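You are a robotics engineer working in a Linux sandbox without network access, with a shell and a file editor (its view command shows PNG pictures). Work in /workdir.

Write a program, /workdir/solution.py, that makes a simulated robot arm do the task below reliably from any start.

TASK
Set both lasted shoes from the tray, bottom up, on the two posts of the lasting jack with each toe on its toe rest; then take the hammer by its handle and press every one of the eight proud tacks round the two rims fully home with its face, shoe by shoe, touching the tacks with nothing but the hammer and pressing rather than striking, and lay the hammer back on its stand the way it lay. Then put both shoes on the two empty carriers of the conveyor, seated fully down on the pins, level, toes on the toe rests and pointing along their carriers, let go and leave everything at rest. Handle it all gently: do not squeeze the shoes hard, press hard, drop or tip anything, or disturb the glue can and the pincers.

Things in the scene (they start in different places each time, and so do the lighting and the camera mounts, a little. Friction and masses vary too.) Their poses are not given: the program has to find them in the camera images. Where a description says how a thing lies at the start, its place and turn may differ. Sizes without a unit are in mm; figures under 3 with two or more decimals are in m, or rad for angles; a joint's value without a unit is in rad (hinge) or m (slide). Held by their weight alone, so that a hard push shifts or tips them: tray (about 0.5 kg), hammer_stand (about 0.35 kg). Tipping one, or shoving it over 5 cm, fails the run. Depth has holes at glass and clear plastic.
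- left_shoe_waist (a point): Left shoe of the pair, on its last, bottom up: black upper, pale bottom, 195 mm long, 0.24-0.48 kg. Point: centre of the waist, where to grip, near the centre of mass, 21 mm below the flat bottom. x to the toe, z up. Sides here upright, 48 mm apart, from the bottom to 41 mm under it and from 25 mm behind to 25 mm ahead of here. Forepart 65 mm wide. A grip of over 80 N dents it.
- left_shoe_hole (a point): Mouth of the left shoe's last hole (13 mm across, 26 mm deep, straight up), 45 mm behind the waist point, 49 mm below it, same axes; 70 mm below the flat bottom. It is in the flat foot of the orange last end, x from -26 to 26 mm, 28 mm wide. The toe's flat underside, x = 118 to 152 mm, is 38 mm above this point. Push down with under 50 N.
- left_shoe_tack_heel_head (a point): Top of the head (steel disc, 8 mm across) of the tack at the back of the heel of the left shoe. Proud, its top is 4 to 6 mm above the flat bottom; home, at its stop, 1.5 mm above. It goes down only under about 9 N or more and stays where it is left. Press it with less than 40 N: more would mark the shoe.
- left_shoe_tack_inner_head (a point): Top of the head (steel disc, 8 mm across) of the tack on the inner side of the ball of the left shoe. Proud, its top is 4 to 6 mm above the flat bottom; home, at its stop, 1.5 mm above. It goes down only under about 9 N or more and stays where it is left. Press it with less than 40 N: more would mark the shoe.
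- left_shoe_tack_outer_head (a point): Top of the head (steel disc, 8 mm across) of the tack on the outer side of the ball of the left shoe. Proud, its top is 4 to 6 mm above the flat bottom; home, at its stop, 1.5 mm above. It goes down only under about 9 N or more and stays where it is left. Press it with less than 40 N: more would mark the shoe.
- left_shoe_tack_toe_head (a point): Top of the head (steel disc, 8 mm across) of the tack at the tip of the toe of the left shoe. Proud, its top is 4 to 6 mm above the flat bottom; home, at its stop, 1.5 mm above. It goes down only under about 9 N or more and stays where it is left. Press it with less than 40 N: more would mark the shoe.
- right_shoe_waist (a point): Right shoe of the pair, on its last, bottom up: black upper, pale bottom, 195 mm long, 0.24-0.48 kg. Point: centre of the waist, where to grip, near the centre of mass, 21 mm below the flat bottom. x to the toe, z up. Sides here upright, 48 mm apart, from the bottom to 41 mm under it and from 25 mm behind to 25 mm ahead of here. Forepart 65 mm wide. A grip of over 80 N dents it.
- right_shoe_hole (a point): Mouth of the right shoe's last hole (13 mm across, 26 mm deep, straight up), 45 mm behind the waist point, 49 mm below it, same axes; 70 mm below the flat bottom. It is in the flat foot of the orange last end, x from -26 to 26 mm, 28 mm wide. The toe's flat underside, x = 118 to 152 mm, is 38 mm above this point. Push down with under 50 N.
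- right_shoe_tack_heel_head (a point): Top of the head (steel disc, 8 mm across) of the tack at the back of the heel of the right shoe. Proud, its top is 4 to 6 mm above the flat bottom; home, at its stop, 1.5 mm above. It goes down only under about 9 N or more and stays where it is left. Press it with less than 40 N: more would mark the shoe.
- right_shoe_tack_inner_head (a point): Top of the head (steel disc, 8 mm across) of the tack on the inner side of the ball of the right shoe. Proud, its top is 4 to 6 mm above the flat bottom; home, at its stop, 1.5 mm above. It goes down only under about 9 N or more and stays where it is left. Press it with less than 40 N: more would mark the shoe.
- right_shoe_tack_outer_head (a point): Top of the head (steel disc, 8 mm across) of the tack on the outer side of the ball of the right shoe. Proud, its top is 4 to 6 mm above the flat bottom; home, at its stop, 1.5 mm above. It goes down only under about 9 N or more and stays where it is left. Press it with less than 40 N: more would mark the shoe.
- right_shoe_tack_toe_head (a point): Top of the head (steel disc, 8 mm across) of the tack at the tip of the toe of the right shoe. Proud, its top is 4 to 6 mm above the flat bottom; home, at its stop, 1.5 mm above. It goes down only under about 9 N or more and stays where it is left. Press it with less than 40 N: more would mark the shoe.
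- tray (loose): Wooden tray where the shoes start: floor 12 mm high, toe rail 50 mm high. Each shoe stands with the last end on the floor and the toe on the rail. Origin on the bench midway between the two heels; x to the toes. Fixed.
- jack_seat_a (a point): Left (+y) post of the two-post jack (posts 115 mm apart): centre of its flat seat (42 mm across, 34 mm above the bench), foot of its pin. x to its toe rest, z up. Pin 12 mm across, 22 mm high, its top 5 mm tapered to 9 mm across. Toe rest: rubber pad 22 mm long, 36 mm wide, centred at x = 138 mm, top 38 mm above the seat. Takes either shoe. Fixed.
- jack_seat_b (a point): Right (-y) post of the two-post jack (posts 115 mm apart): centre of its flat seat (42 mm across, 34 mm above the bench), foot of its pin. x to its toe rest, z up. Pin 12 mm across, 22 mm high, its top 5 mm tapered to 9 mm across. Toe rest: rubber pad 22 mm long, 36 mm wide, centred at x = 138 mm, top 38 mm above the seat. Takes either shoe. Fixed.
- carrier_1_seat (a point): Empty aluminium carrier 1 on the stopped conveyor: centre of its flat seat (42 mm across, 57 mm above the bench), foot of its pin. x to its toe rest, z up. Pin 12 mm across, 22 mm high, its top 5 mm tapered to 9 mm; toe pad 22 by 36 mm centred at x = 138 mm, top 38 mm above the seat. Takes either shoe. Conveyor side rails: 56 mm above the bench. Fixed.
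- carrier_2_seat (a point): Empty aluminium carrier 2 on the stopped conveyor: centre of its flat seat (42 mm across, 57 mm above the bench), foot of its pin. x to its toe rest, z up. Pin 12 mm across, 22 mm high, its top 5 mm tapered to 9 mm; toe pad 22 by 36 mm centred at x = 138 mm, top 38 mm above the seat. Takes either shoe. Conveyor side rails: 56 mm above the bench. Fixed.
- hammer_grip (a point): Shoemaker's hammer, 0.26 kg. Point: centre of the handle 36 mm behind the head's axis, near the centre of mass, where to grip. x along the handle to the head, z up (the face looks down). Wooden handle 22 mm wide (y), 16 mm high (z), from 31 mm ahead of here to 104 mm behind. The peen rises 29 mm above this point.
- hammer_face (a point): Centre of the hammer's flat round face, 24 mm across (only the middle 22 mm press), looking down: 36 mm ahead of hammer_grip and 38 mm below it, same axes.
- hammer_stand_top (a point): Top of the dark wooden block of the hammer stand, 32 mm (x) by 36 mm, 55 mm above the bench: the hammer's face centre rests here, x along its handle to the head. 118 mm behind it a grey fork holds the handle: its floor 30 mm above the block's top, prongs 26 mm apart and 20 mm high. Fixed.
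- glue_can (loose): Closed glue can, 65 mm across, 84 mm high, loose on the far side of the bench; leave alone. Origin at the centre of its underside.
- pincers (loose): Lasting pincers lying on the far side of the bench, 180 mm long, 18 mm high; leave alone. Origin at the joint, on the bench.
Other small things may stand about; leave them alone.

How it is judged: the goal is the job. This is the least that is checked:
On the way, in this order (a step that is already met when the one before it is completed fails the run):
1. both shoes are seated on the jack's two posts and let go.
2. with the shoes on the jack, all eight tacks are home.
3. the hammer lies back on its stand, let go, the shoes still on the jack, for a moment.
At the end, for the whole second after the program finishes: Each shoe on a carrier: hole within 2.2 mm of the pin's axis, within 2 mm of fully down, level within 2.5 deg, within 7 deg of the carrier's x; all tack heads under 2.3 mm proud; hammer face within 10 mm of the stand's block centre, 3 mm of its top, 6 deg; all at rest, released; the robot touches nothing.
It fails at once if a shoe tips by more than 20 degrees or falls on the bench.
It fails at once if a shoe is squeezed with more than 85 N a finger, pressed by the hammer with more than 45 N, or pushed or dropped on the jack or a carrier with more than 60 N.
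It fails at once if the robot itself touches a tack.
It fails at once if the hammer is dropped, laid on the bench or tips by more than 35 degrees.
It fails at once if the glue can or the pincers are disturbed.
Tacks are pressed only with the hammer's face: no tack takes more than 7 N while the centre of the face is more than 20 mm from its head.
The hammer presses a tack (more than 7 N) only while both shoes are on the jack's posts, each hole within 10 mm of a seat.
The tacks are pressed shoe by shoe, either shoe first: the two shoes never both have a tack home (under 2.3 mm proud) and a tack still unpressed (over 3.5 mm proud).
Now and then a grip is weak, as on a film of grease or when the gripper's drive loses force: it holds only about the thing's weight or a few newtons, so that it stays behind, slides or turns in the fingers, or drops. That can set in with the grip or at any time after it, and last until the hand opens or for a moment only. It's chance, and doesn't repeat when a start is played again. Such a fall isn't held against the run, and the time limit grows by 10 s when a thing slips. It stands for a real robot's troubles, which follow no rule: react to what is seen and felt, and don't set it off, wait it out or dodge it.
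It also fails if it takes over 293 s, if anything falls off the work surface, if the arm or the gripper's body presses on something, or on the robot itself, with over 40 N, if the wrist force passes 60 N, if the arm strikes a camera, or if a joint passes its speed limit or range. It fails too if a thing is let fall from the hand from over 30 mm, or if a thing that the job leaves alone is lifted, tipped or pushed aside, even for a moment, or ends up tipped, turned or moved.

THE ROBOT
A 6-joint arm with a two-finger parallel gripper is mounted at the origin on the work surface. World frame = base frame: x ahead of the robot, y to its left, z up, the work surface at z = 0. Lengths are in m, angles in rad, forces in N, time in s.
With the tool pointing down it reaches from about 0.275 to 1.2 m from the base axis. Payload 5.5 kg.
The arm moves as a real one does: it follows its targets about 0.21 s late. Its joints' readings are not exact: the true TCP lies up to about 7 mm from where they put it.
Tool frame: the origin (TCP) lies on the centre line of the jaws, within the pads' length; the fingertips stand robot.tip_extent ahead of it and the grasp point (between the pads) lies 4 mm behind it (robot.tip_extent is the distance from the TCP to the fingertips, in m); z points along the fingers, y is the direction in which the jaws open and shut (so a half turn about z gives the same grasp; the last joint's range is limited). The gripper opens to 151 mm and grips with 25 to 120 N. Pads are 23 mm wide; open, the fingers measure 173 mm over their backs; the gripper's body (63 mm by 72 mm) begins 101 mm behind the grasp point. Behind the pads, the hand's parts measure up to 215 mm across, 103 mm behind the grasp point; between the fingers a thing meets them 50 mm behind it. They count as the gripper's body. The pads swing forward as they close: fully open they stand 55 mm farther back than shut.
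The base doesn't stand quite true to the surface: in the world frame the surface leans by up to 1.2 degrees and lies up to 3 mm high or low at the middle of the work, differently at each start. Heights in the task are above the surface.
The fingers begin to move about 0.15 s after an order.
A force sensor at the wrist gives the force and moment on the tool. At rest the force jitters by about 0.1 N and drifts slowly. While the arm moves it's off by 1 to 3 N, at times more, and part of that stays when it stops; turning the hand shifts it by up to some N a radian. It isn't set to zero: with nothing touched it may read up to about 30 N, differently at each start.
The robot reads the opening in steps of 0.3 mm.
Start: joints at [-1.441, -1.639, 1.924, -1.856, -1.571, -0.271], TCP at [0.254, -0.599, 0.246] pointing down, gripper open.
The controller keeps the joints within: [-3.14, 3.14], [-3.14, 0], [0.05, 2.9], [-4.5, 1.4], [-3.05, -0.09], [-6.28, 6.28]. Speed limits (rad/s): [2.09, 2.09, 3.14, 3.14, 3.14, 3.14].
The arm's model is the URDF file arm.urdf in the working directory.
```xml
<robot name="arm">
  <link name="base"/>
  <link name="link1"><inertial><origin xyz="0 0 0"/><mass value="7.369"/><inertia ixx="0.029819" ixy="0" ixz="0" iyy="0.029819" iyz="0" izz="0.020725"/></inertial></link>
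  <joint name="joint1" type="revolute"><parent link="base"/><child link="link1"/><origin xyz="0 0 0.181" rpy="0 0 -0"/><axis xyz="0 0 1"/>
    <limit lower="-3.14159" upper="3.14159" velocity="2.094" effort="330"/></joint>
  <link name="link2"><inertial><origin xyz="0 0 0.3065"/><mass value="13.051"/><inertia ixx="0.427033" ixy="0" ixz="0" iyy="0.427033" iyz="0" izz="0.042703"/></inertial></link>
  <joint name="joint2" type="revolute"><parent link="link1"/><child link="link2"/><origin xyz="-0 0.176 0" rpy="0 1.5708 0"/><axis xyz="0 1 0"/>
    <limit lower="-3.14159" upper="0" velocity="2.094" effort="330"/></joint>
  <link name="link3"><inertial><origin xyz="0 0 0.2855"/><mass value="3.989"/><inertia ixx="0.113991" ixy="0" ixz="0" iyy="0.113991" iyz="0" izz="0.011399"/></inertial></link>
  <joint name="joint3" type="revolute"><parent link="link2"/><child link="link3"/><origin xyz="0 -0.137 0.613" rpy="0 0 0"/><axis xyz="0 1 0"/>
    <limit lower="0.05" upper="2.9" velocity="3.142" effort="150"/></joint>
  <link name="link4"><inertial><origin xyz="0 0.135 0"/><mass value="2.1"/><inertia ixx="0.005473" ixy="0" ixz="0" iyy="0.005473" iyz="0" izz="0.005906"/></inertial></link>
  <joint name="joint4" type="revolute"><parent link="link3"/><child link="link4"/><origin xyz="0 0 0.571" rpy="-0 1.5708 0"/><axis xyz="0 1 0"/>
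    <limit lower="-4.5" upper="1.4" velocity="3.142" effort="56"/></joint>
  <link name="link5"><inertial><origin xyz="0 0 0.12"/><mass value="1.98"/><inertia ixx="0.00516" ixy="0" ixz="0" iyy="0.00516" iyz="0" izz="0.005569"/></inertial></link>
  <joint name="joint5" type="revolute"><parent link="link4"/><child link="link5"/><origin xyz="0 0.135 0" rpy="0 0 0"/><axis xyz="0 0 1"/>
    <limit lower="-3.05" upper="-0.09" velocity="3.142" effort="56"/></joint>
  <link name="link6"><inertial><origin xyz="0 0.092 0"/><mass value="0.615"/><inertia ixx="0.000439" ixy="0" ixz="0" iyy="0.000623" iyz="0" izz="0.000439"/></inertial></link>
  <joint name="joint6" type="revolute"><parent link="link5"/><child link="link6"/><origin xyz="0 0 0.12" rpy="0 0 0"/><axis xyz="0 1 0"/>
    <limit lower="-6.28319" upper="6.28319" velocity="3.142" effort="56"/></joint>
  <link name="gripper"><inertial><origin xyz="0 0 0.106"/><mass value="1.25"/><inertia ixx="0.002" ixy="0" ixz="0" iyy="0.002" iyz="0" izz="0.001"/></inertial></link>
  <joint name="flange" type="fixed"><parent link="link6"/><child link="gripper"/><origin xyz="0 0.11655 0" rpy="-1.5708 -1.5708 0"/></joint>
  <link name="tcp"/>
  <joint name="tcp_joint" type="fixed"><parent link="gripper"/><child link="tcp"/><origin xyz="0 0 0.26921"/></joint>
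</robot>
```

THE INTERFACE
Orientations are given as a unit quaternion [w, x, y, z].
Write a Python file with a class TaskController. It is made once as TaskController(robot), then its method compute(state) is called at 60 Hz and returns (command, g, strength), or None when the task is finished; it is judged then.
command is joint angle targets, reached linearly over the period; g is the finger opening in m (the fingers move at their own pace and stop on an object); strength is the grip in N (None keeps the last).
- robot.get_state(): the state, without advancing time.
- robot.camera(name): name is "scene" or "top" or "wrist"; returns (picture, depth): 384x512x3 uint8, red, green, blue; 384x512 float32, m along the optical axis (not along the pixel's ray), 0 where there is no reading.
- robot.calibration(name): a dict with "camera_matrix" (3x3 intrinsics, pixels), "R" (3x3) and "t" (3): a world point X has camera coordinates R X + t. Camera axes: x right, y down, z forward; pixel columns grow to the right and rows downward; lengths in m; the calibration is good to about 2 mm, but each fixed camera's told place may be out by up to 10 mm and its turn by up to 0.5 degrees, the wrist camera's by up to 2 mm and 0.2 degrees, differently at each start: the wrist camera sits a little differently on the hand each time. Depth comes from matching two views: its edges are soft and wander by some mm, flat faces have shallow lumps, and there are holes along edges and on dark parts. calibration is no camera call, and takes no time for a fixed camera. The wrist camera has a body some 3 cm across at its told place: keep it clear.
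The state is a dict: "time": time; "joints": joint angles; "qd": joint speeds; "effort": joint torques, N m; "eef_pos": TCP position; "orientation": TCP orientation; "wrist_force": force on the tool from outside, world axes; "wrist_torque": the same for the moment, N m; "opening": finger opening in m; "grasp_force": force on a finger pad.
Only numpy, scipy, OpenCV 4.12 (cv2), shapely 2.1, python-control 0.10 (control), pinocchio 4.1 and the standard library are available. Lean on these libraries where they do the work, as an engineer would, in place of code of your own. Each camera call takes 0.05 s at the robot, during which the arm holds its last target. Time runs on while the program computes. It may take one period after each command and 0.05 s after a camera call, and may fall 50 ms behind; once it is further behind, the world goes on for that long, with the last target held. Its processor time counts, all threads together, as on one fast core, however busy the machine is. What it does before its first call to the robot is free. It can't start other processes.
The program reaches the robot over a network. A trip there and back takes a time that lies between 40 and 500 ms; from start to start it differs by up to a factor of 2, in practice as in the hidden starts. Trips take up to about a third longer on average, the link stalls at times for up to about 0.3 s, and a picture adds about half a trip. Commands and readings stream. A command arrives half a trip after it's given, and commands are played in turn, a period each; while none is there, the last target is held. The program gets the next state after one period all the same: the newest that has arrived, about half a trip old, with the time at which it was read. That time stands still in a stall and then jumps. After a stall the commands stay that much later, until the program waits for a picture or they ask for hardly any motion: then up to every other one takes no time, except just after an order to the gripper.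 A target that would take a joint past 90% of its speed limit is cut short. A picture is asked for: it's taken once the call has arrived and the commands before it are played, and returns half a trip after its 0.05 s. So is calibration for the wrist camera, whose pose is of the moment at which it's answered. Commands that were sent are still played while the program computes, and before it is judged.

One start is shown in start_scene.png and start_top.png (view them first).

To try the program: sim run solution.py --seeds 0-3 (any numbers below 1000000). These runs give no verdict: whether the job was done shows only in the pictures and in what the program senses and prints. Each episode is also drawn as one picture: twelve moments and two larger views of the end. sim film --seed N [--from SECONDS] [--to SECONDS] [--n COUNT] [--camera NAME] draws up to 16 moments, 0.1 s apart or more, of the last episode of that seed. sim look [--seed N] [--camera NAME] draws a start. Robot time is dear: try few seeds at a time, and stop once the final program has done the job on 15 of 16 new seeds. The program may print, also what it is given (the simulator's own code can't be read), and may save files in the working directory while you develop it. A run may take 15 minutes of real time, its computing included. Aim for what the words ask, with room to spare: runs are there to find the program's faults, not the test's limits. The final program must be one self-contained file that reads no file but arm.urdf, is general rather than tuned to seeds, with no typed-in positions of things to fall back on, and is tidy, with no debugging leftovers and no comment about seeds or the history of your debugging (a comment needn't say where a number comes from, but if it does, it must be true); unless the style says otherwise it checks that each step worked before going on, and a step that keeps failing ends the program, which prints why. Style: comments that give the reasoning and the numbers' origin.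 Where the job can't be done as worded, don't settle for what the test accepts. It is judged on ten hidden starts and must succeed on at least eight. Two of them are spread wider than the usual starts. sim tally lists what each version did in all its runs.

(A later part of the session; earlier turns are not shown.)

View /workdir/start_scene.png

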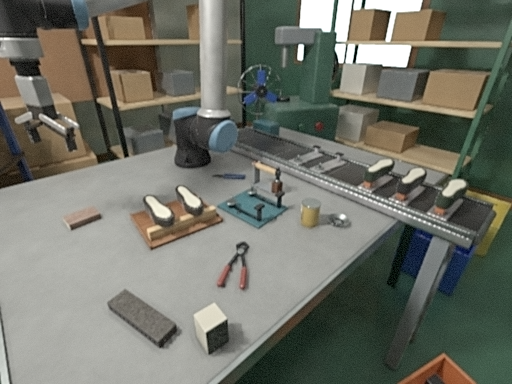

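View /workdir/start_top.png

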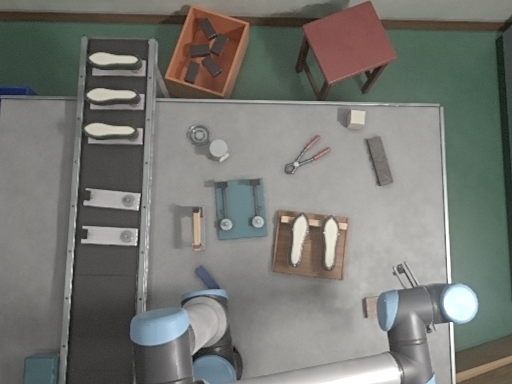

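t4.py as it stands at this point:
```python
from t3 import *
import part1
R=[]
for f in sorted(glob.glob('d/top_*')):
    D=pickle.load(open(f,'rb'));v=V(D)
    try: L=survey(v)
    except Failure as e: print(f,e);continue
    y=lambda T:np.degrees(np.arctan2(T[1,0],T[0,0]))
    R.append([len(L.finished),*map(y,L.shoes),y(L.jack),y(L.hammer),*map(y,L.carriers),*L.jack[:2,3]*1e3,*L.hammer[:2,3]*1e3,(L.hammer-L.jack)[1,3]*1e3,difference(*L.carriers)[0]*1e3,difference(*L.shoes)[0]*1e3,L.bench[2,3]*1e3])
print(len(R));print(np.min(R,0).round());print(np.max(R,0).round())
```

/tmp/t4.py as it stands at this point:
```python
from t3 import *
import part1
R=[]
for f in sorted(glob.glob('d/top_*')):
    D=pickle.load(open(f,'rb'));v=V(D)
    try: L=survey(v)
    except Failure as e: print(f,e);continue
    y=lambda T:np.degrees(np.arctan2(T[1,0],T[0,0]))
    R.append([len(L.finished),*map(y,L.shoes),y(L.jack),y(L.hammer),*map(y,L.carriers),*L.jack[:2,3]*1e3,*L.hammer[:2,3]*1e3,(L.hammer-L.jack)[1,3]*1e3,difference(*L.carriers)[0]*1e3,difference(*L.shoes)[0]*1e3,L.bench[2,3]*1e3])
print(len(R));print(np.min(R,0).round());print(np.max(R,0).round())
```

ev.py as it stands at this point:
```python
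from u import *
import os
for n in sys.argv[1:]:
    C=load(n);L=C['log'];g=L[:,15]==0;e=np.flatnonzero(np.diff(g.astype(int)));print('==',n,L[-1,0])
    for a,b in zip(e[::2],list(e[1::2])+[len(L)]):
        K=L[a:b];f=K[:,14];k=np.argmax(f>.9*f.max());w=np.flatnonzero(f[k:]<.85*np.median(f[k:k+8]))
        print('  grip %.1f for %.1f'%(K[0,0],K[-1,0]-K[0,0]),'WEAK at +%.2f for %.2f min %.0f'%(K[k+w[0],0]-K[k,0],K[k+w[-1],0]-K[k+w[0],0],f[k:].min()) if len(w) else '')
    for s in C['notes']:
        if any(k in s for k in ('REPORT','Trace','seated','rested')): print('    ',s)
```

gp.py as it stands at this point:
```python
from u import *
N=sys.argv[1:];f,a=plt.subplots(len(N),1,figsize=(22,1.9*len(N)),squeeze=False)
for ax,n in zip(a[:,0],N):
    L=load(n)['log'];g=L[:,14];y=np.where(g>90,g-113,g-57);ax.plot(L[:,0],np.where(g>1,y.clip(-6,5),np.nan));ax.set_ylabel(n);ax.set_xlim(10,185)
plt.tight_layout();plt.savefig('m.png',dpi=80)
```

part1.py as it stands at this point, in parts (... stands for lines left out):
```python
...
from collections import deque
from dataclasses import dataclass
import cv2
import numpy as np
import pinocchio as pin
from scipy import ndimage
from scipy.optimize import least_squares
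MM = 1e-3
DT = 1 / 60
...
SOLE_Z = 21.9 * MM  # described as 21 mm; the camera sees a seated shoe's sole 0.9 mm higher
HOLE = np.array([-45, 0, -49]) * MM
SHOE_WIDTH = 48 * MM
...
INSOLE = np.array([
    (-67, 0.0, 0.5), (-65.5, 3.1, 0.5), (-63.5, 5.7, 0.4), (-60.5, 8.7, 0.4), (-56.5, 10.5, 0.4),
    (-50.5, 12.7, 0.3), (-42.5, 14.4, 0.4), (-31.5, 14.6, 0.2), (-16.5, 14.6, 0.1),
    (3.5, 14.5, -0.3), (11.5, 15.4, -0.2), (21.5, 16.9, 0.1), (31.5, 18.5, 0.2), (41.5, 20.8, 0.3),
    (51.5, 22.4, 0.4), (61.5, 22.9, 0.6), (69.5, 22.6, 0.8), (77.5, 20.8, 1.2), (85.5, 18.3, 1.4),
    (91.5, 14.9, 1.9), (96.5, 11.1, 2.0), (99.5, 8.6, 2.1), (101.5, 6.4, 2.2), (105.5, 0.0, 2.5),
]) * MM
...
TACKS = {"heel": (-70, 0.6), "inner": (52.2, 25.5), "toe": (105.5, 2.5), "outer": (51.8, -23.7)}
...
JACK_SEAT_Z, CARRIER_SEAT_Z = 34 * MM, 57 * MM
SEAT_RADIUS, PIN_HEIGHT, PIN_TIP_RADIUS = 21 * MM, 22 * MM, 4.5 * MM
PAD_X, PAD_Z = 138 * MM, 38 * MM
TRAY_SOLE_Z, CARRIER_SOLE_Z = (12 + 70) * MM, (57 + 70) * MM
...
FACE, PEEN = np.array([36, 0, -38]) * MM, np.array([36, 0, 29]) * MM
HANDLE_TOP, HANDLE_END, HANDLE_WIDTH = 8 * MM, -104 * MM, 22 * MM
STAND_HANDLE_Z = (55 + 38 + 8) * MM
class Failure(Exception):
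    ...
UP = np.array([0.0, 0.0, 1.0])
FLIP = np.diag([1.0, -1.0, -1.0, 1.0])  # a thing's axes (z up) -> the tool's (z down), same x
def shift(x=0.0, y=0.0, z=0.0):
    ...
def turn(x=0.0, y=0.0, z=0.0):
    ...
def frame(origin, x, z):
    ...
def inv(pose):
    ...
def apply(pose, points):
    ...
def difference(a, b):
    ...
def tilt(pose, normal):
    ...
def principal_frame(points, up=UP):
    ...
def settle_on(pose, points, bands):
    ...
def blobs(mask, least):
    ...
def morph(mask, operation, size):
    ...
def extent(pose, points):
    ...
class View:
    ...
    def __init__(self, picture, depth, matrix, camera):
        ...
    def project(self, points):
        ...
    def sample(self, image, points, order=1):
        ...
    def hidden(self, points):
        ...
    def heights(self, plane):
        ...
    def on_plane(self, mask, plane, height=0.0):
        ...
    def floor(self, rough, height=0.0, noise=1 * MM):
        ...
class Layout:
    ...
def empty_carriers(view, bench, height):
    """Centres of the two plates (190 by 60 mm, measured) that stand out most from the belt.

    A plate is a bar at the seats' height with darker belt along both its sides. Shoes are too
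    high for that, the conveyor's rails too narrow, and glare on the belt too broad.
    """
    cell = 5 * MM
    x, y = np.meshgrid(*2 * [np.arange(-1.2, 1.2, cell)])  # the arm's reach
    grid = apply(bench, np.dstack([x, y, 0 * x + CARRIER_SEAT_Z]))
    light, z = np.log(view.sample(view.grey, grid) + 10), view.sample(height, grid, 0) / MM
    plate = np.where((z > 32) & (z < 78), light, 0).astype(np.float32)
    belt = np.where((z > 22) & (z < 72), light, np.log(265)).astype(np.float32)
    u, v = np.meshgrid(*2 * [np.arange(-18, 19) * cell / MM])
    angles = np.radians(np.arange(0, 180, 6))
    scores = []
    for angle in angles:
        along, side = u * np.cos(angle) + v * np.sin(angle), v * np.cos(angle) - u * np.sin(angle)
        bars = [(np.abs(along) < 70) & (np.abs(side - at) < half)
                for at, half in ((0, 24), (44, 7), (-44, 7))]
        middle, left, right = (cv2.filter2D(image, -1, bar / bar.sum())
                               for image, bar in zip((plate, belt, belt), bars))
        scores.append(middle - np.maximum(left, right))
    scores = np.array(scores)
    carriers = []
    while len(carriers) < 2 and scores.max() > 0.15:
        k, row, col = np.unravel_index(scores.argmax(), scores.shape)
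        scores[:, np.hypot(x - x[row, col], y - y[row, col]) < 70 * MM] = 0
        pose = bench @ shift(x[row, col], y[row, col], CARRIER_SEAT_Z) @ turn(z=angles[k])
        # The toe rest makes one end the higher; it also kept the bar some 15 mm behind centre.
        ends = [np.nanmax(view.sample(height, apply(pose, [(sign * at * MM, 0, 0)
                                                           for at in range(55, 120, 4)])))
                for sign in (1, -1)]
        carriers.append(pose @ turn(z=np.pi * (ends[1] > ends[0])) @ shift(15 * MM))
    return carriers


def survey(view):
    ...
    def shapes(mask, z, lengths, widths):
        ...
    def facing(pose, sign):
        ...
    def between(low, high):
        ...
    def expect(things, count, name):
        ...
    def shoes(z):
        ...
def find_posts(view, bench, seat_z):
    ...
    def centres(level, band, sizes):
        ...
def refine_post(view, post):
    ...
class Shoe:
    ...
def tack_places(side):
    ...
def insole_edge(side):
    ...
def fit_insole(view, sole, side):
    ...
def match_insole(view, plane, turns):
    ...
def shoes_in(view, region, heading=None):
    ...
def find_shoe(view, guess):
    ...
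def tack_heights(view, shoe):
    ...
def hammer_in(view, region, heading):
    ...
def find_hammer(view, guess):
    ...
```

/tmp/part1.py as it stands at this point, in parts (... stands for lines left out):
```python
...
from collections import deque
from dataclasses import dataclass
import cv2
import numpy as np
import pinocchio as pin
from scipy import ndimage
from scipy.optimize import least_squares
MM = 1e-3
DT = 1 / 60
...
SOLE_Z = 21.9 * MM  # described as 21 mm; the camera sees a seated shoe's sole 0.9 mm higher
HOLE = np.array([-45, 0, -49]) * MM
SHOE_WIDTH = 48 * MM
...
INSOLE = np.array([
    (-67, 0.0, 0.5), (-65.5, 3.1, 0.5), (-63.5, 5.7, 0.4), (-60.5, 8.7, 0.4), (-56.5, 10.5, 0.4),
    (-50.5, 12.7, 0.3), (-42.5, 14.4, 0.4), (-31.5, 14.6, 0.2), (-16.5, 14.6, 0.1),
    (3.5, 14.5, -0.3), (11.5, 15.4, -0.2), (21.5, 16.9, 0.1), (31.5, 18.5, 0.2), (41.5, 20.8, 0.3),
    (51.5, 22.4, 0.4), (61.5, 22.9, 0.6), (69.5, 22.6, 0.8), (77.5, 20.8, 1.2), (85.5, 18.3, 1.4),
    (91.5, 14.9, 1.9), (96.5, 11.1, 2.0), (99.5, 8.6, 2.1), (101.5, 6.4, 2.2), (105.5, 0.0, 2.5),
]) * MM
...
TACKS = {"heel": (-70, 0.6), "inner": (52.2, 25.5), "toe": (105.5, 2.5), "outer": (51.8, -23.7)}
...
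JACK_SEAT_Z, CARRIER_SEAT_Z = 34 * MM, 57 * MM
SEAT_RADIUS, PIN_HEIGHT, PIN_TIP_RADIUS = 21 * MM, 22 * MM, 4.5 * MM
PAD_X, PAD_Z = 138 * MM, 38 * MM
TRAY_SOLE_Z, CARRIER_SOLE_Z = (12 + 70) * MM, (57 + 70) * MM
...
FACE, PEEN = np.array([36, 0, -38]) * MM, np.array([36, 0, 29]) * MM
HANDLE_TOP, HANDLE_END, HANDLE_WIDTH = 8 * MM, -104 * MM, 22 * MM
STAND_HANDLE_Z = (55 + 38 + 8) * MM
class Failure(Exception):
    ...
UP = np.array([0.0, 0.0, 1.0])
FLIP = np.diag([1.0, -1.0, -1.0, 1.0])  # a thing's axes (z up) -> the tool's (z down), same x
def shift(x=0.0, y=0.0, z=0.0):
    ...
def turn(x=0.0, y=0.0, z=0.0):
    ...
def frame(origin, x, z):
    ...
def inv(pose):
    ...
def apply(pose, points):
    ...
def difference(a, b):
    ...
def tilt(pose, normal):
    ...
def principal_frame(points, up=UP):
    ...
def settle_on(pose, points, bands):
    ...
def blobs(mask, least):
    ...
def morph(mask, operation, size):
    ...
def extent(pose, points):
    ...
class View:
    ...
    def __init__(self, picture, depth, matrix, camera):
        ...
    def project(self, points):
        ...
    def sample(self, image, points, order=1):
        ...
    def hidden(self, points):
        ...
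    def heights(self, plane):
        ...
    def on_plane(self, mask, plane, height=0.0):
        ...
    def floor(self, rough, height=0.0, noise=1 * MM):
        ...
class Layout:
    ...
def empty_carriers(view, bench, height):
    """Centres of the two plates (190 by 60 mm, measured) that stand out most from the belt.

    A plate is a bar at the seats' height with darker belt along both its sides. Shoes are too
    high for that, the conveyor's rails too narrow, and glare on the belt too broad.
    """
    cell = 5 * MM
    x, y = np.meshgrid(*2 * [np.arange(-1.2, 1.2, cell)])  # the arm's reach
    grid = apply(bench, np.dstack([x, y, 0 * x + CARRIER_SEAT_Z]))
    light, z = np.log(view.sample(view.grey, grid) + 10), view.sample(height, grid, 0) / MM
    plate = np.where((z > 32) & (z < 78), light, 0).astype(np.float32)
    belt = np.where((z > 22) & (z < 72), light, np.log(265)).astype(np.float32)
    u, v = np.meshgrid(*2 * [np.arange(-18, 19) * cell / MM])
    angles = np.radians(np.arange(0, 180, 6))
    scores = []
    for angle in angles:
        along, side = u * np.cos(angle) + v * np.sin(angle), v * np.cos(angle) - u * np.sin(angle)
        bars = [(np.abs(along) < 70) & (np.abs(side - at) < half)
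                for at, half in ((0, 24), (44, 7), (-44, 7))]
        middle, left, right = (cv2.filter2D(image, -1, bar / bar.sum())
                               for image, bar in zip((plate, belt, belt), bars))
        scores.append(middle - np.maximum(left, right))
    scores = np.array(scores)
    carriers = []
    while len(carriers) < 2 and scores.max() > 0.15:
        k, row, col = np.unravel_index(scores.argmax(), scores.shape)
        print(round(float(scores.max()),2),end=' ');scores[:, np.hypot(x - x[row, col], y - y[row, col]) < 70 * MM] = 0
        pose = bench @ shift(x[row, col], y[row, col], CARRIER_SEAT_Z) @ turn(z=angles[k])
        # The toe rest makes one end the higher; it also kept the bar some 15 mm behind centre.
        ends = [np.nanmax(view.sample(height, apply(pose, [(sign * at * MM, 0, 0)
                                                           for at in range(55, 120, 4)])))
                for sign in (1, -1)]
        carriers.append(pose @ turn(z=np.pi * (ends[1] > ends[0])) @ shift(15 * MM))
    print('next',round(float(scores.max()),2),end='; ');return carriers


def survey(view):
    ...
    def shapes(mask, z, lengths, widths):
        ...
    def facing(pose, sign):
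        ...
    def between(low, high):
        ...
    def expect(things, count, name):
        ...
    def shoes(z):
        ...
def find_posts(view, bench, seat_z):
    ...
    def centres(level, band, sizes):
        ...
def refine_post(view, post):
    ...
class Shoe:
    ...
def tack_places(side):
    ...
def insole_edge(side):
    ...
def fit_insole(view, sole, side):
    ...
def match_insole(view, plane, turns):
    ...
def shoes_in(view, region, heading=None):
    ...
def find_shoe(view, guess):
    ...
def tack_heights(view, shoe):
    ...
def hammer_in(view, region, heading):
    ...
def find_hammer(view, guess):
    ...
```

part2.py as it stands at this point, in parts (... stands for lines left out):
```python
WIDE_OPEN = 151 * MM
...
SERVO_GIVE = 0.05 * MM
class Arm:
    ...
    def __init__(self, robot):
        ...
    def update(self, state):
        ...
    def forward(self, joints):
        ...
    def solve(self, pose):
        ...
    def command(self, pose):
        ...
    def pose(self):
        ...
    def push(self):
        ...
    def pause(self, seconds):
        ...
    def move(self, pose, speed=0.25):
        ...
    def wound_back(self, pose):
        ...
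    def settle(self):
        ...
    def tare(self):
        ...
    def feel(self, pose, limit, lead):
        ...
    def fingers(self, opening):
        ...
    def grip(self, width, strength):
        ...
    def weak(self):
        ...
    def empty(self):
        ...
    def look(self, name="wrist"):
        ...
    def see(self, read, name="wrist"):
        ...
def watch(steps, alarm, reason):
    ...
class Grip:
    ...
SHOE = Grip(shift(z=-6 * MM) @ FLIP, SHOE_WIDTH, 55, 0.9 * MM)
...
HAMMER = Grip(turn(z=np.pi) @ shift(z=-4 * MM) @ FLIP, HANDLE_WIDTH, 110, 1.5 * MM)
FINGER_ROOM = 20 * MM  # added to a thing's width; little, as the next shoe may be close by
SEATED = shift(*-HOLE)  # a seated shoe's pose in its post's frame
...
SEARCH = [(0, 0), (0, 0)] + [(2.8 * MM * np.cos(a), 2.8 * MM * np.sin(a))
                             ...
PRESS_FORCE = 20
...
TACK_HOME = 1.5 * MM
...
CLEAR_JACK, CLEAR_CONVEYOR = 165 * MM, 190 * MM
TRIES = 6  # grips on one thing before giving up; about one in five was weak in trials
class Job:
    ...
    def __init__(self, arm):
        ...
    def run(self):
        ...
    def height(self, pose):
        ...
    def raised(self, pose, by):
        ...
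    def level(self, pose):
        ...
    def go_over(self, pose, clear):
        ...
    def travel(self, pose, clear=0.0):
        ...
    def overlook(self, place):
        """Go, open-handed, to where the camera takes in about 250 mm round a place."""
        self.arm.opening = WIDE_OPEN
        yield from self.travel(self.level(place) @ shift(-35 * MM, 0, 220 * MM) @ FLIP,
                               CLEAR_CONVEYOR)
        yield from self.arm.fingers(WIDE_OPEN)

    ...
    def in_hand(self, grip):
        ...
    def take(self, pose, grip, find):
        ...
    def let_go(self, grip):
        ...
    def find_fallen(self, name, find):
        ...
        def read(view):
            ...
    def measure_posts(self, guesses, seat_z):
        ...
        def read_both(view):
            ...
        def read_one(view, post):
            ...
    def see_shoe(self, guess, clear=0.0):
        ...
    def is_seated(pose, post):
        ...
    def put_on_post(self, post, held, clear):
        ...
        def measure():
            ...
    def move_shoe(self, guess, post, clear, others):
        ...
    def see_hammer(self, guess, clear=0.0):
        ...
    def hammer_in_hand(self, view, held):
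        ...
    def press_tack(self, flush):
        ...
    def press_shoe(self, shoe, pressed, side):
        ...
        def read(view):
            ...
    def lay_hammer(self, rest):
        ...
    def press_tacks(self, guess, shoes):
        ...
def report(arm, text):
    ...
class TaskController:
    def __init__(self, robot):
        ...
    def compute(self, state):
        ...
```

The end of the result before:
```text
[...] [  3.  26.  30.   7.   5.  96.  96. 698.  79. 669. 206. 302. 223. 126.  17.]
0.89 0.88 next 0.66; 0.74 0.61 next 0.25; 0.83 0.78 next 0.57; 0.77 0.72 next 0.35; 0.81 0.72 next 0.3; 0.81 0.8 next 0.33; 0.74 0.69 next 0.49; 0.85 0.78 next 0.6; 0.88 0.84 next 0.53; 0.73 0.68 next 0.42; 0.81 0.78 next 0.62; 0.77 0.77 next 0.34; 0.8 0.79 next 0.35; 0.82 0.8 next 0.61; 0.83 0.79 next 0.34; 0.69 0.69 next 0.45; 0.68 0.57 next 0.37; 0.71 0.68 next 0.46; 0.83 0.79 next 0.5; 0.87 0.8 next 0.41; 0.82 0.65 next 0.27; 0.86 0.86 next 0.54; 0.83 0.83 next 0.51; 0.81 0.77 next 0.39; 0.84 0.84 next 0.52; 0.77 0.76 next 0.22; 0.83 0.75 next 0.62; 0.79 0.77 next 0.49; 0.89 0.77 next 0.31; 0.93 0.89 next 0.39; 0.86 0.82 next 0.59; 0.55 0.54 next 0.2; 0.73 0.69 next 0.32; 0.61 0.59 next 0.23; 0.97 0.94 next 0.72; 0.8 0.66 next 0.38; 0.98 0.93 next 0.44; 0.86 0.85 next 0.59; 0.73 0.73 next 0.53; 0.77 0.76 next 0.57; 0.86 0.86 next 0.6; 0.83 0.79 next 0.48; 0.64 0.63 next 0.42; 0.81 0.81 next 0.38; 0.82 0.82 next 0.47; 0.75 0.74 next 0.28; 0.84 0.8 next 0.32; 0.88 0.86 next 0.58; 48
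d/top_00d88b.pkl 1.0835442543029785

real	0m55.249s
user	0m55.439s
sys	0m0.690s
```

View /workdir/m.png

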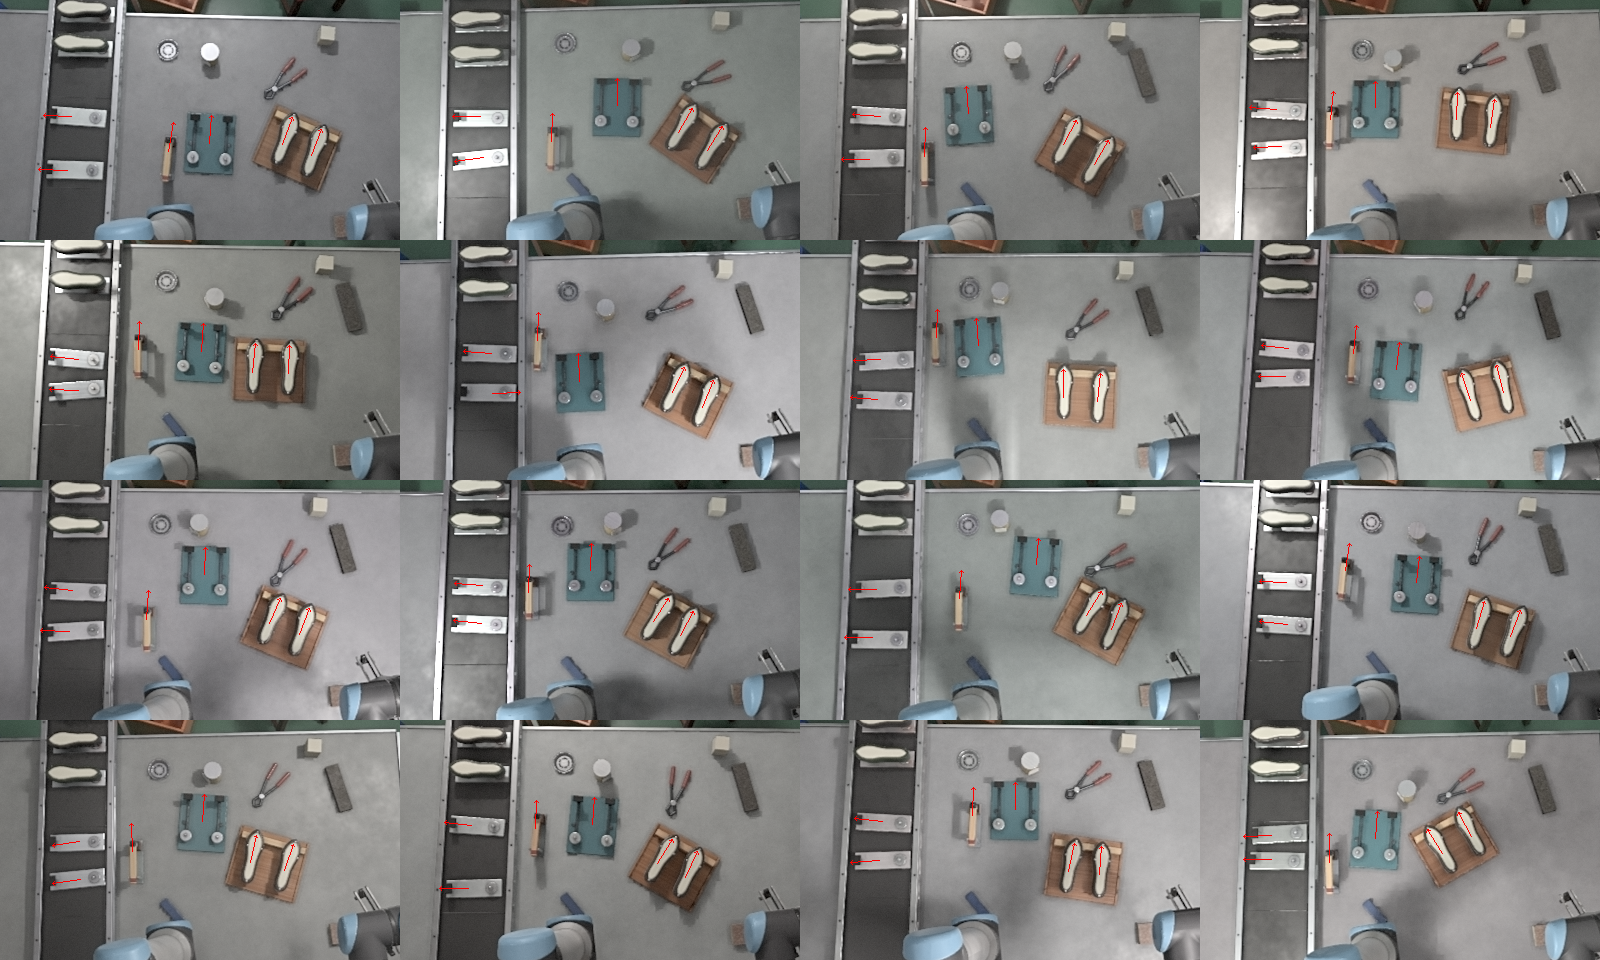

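```bash
cd /workdir; python - <<'E'
s=open('part1.py').read()
s=s.replace('''        scores[:, np.hypot(x - x[row, col], y - y[row, col]) < 70 * MM] = 0
''','')
s=s.replace('''        # The toe rest makes one end the higher; it also kept the bar some 15 mm behind centre.
''','''        scores[:, (np.abs(apply(inv(pose), grid)[..., :2]) < (200 * MM, 60 * MM)).all(2)] = 0
        # The toe rest makes one end the higher. The wrist camera settles it for good.
''').replace("range(55, 120, 4)","range(50, 106, 4)").replace(" @ shift(15 * MM))",")").replace("scores.max() > 0.15:","scores.max() > 0.25:  # plates measure 0.5 to 1")
open('part1.py','w').write(s)
s=s.replace("        k, row, col =","        print(round(float(scores.max()),2),end=' ');k, row, col =").replace("    return carriers\n","    print('next',round(float(scores.max()),2),end='; ');return carriers\n")
open('/tmp/part1.py','w').write(s)
s=open('part2.py').read()
s=s.replace("shift(-35 * MM, 0, 220 * MM) @ FLIP","shift(-10 * MM, 0, 230 * MM) @ FLIP").replace("takes in about 250 mm round a place","takes in 150 mm or more all round a place")
open('part2.py','w').write(s)
E
python /tmp/t4.py;  cat part1.py part2.py dbg.py > dev.py; time sim run dev.py --seeds 4,5,8,9,10,11,12,13;N=$(ls -tr d/run*.txt | tail -8 | sed 's/.*run_//;s/.txt//'); python ev.py $N; python gp.py $N
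```

View /workdir/m.png

```text
0.89 0.88 next 0.12; 0.74 0.61 next 0.1; 0.83 0.78 next 0.09; 0.77 0.72 next 0.16; 0.81 0.72 next 0.12; 0.81 0.8 next 0.07; 0.74 0.69 next 0.08; 0.85 0.78 next 0.08; 0.88 0.84 next 0.07; 0.73 0.68 next 0.1; 0.81 0.78 next 0.08; 0.77 0.77 next 0.18; 0.8 0.79 next 0.07; 0.82 0.8 next 0.08; 0.83 0.79 next 0.08; 0.69 0.69 next 0.06; 0.68 0.57 next 0.06; 0.71 0.68 next 0.1; 0.83 0.79 next 0.16; 0.87 0.8 next 0.08; 0.82 0.65 next 0.09; 0.86 0.86 next 0.11; 0.83 0.83 next 0.14; 0.81 0.77 next 0.17; 0.84 0.84 next 0.08; 0.77 0.76 next 0.08; 0.83 0.75 next 0.11; 0.79 0.77 next 0.13; 0.89 0.77 next 0.18; 0.93 0.89 next 0.08; 0.86 0.82 next 0.13; 0.55 0.54 next 0.11; 0.73 0.69 next 0.15; 0.61 0.59 next 0.06; 0.97 0.94 next 0.12; 0.8 0.66 next 0.11; 0.98 0.93 next 0.12; 0.86 0.85 next 0.13; 0.73 0.73 next 0.07; 0.77 0.76 next 0.07; 0.86 0.86 next 0.1; 0.83 0.79 next 0.06; 0.64 0.63 next 0.06; 0.81 0.81 next 0.1; 0.82 0.82 next 0.07; 0.75 0.74 next 0.06; 0.84 0.8 next 0.09; 0.88 0.86 next 0.07; 48
[   3.  -35.  -39.   -6.   -7.  -90.  -96.  473. -158.  412.   35.   16.   85.  100.  -15.]
[  3.  26.  30.   7.   5.  96.  96. 698.  79. 669. 206. 302. 220. 126.  17.]
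seed 4: ran (184.07 s, 4.67 s of it while the program computed)
  peaks (forces smoothed over 0.04 s; joint_speed as a share of its limit): {'wrist_N': 21.77, 'joint_speed': 0.69}
  printed:
    136.0 s: shoe not taken: weak grip
    142.1 s: shoe not taken: weak grip
    182.6 s: done
    d/run_32072
seed 5: ran (195.13 s, 3.8 s of it while the program computed)
  peaks (forces smoothed over 0.04 s; joint_speed as a share of its limit): {'wrist_N': 15.62, 'joint_speed': 0.68}
  printed:
    69.1 s: hammer not held: it gives way under the press
    91.8 s: hammer not held: it gives way under the press
    114.4 s: hammer not held: it gives way under the press
    137.1 s: hammer not held: it gives way under the press
    159.7 s: hammer not held: it gives way under the press
    182.4 s: hammer not held: it gives way under the press
    193.7 s: stopped: the work with the hammer is not done after 6 grips
    d/run_08454
seed 8: ran (171.79 s, 4.32 s of it while the program computed)
  peaks (forces smoothed over 0.04 s; joint_speed as a share of its limit): {'wrist_N': 21.66, 'joint_speed': 0.67}
  printed:
    170.3 s: done
    d/run_22c74
seed 9: ran (167.65 s, 4.08 s of it while the program computed)
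  peaks (forces smoothed over 0.04 s; joint_speed as a share of its limit): {'wrist_N': 22.1, 'joint_speed': 0.66}
  printed:
    166.1 s: done
    d/run_53377
seed 10: ran (186.7 s, 4.91 s of it while the program computed)
  peaks (forces smoothed over 0.04 s; joint_speed as a share of its limit): {'wrist_N': 22.39, 'joint_speed': 0.69}
  printed:
    37.5 s: shoe not taken: weak grip
    45.5 s: shoe not taken: it moved between the pads when lifted
    53.3 s: shoe not taken: it moved between the pads when lifted
    185.2 s: done
    d/run_62c07
seed 11: ran (190.11 s, 4.35 s of it while the program computed)
  peaks (forces smoothed over 0.04 s; joint_speed as a share of its limit): {'wrist_N': 23.29, 'joint_speed': 0.72}
  printed:
    38.1 s: shoe not taken: weak grip
    168.1 s: shoe not taken: weak grip
    188.6 s: done
    d/run_0ff96
seed 12: ran (173.69 s, 4.43 s of it while the program computed)
  peaks (forces smoothed over 0.04 s; joint_speed as a share of its limit): {'wrist_N': 31.41, 'joint_speed': 0.71}
  printed:
    152.0 s: shoe not taken: weak grip
    172.2 s: done
    d/run_bfc06
seed 13: ran (181.32 s, 3.9 s of it while the program computed)
  peaks (forces smoothed over 0.04 s; joint_speed as a share of its limit): {'wrist_N': 22.25, 'joint_speed': 0.74}
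  printed:
    60.5 s: hammer not taken: weak grip
    179.8 s: done
    d/run_303ec
seed 4 drawn, picture: /workdir/pics/film_68_4.png
seed 5 drawn, picture: /workdir/pics/film_68_5.png
seed 8 drawn, picture: /workdir/pics/film_68_8.png
seed 9 drawn, picture: /workdir/pics/film_68_9.png
seed 10 drawn, picture: /workdir/pics/film_68_10.png
seed 11 drawn, picture: /workdir/pics/film_68_11.png
seed 12 drawn, picture: /workdir/pics/film_68_12.png
seed 13 drawn, picture: /workdir/pics/film_68_13.png
8 run
== 53377 165.95
  grip 14.5 for 11.1 
  grip 34.8 for 11.3 
  grip 55.8 for 58.7 
  grip 130.2 for 11.8 
  grip 150.6 for 12.8 
     28.5 v8 seated (0.6 0.2 -0.1 | yaw 0.19 n -0.05 -0.08)
     48.8 v13 seated (0.4 0.0 0.1 | yaw -0.11 n -0.01 0.01)
     117.0 v21 rested (0.2 0.4 0.1 | yaw 0.38 n 0.30 -0.17)
     144.7 v29 seated (0.5 0.0 -0.1 | yaw 0.24 n -0.05 -0.12)
     166.1 v34 seated (0.6 -0.7 0.1 | yaw 0.20 n 0.01 -0.05)
     166.1 v34 REPORT done
== 22c74 170.0333
  grip 14.9 for 11.6 
  grip 35.5 for 11.4 
  grip 56.9 for 61.6 
  grip 134.3 for 11.9 
  grip 155.4 for 11.9 
     29.4 v8 seated (0.1 0.3 -0.0 | yaw 0.26 n -0.08 -0.16)
     49.9 v13 seated (0.2 0.2 -0.0 | yaw -0.12 n -0.04 0.01)
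     121.0 v21 rested (-0.5 -0.1 0.1 | yaw -0.12 n 0.01 0.17)
     149.1 v29 seated (0.5 0.3 0.0 | yaw 0.12 n -0.06 -0.13)
     170.3 v34 seated (0.5 -0.2 -0.0 | yaw -0.08 n -0.05 -0.24)
     170.3 v34 REPORT done
== 32072 182.3667
  grip 15.0 for 13.6 
  grip 37.8 for 12.4 
  grip 60.1 for 58.6 
  grip 134.4 for 0.7 WEAK at +0.20 for 0.35 min 13
  grip 140.4 for 0.7 WEAK at +0.23 for 0.33 min 27
  grip 146.4 for 11.8 
  grip 167.3 for 12.5 
     31.5 v8 seated (0.5 0.5 0.0 | yaw 0.16 n -0.06 -0.13)
     53.1 v13 seated (0.5 0.0 0.1 | yaw 0.46 n -0.03 -0.23)
     121.2 v21 rested (0.2 0.3 -0.0 | yaw 0.24 n -0.01 0.35)
     136.0 v25 REPORT shoe not taken: weak grip
     142.1 v26 REPORT shoe not taken: weak grip
     161.1 v31 seated (1.0 0.3 -0.0 | yaw 0.25 n -0.03 -0.08)
     182.6 v36 seated (0.8 -0.3 -0.1 | yaw 0.08 n -0.05 -0.39)
     182.6 v36 REPORT done
== 08454 193.425
  grip 15.3 for 12.3 
  grip 36.9 for 11.9 
  grip 59.0 for 18.7 WEAK at +4.61 for 0.00 min 90
  grip 82.6 for 17.8 
  grip 105.3 for 17.7 
  grip 127.9 for 17.7 
  grip 150.6 for 17.7 
  grip 173.3 for 17.8 
     30.5 v8 seated (0.1 0.4 -0.1 | yaw -0.00 n -0.07 -0.40)
     51.7 v13 seated (0.3 -0.0 -0.0 | yaw 0.02 n 0.02 -0.38)
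     69.1 v16 REPORT hammer not held: it gives way under the press
     80.2 v18 rested (0.2 -0.5 -0.0 | yaw -0.23 n 0.19 1.17)
     91.8 v20 REPORT hammer not held: it gives way under the press
     102.9 v22 rested (-0.5 -0.2 -0.1 | yaw 0.31 n 0.22 0.92)
     114.4 v24 REPORT hammer not held: it gives way under the press
     125.6 v26 rested (-0.3 -0.3 -0.0 | yaw 0.49 n 0.20 0.82)
     137.1 v28 REPORT hammer not held: it gives way under the press
     148.2 v30 rested (0.1 -0.1 -0.0 | yaw 0.72 n 0.21 0.66)
     159.7 v32 REPORT hammer not held: it gives way under the press
     170.9 v34 rested (0.2 -0.1 -0.0 | yaw 0.33 n 0.23 0.97)
     182.4 v36 REPORT hammer not held: it gives way under the press
     193.7 v38 rested (0.2 -0.1 0.0 | yaw 0.26 n 0.18 0.74)
     193.7 v38 REPORT stopped: the work with the hammer is not done after 6 grips
== 0ff96 188.35
  grip 14.9 for 12.4 
  grip 36.5 for 0.7 WEAK at +0.18 for 0.35 min 17
  grip 42.6 for 12.6 
  grip 65.2 for 62.8 
  grip 144.7 for 12.3 
  grip 166.5 for 0.6 
  grip 172.5 for 13.2 
     30.3 v8 seated (0.2 0.1 0.1 | yaw 0.23 n 0.08 -0.04)
     38.1 v9 REPORT shoe not taken: weak grip
     58.1 v14 seated (0.5 -0.3 0.0 | yaw -0.19 n 0.06 -0.01)
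     130.6 v22 rested (0.2 0.5 -0.3 | yaw 0.21 n 0.08 -0.22)
     160.0 v30 seated (0.4 0.1 -0.1 | yaw 0.22 n 0.03 0.10)
     168.1 v31 REPORT shoe not taken: weak grip
     188.6 v36 seated (0.4 -0.3 -0.2 | yaw -0.18 n 0.08 -0.29)
     188.6 v36 REPORT done
== bfc06 172.0417
  grip 14.5 for 11.1 
  grip 34.5 for 11.0 
  grip 55.1 for 59.2 
  grip 130.3 for 10.9 
  grip 150.5 for 0.7 WEAK at +0.20 for 0.37 min 9
  grip 156.4 for 13.1 
     28.3 v8 seated (0.1 0.6 -0.0 | yaw 0.15 n -0.02 -0.07)
     48.1 v13 seated (0.2 0.3 0.1 | yaw -0.18 n -0.04 -0.31)
     116.8 v21 rested (0.2 -0.0 -0.3 | yaw -0.07 n 0.03 -0.00)
     143.9 v29 seated (0.3 0.9 -0.1 | yaw -0.00 n -0.02 -0.08)
     152.0 v30 REPORT shoe not taken: weak grip
     172.2 v35 seated (0.6 -0.5 0.1 | yaw 0.26 n -0.04 -0.38)
     172.2 v35 REPORT done
== 62c07 185.0417
  grip 14.6 for 12.2 
  grip 35.9 for 0.6 WEAK at +0.22 for 0.32 min 27
  grip 41.7 for 2.8 
  grip 49.7 for 2.7 
  grip 57.5 for 11.2 
  grip 78.5 for 56.6 
  grip 150.5 for 11.9 
  grip 171.2 for 11.3 
     29.5 v8 seated (0.4 -0.1 -0.1 | yaw 0.10 n -0.01 -0.28)
     37.5 v9 REPORT shoe not taken: weak grip
     45.5 v11 REPORT shoe not taken: it moved between the pads when lifted
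     53.3 v13 REPORT shoe not taken: it moved between the pads when lifted
     71.5 v18 seated (0.3 0.4 -0.1 | yaw 0.15 n -0.06 -0.12)
     137.5 v26 rested (0.2 0.2 -0.0 | yaw 0.20 n 0.06 0.39)
     165.2 v34 seated (0.5 -0.1 0.0 | yaw 0.12 n -0.01 -0.45)
     185.2 v39 seated (0.4 0.4 -0.1 | yaw 0.17 n 0.03 -0.09)
     185.2 v39 REPORT done
== 303ec 179.575
  grip 14.8 for 12.3 
  grip 36.0 for 12.7 
  grip 58.8 for 0.7 WEAK at +0.10 for 0.34 min 33
  grip 64.4 for 60.8 
  grip 141.3 for 12.4 
  grip 162.8 for 14.1 
     30.1 v8 seated (0.4 0.4 0.2 | yaw 0.07 n -0.09 -0.19)
     51.6 v13 seated (0.7 -0.4 0.1 | yaw 0.13 n -0.09 -0.21)
     60.5 v14 REPORT hammer not taken: weak grip
     127.7 v22 rested (0.2 -0.1 0.0 | yaw -0.23 n 0.37 0.21)
     156.7 v31 seated (0.3 -0.3 -0.0 | yaw 0.32 n -0.07 -0.10)
     179.8 v36 seated (0.5 -0.8 0.3 | yaw 0.26 n -0.02 -0.06)
     179.8 v36 REPORT done

real	12m34.180s
user	0m0.029s
sys	0m0.015s
```

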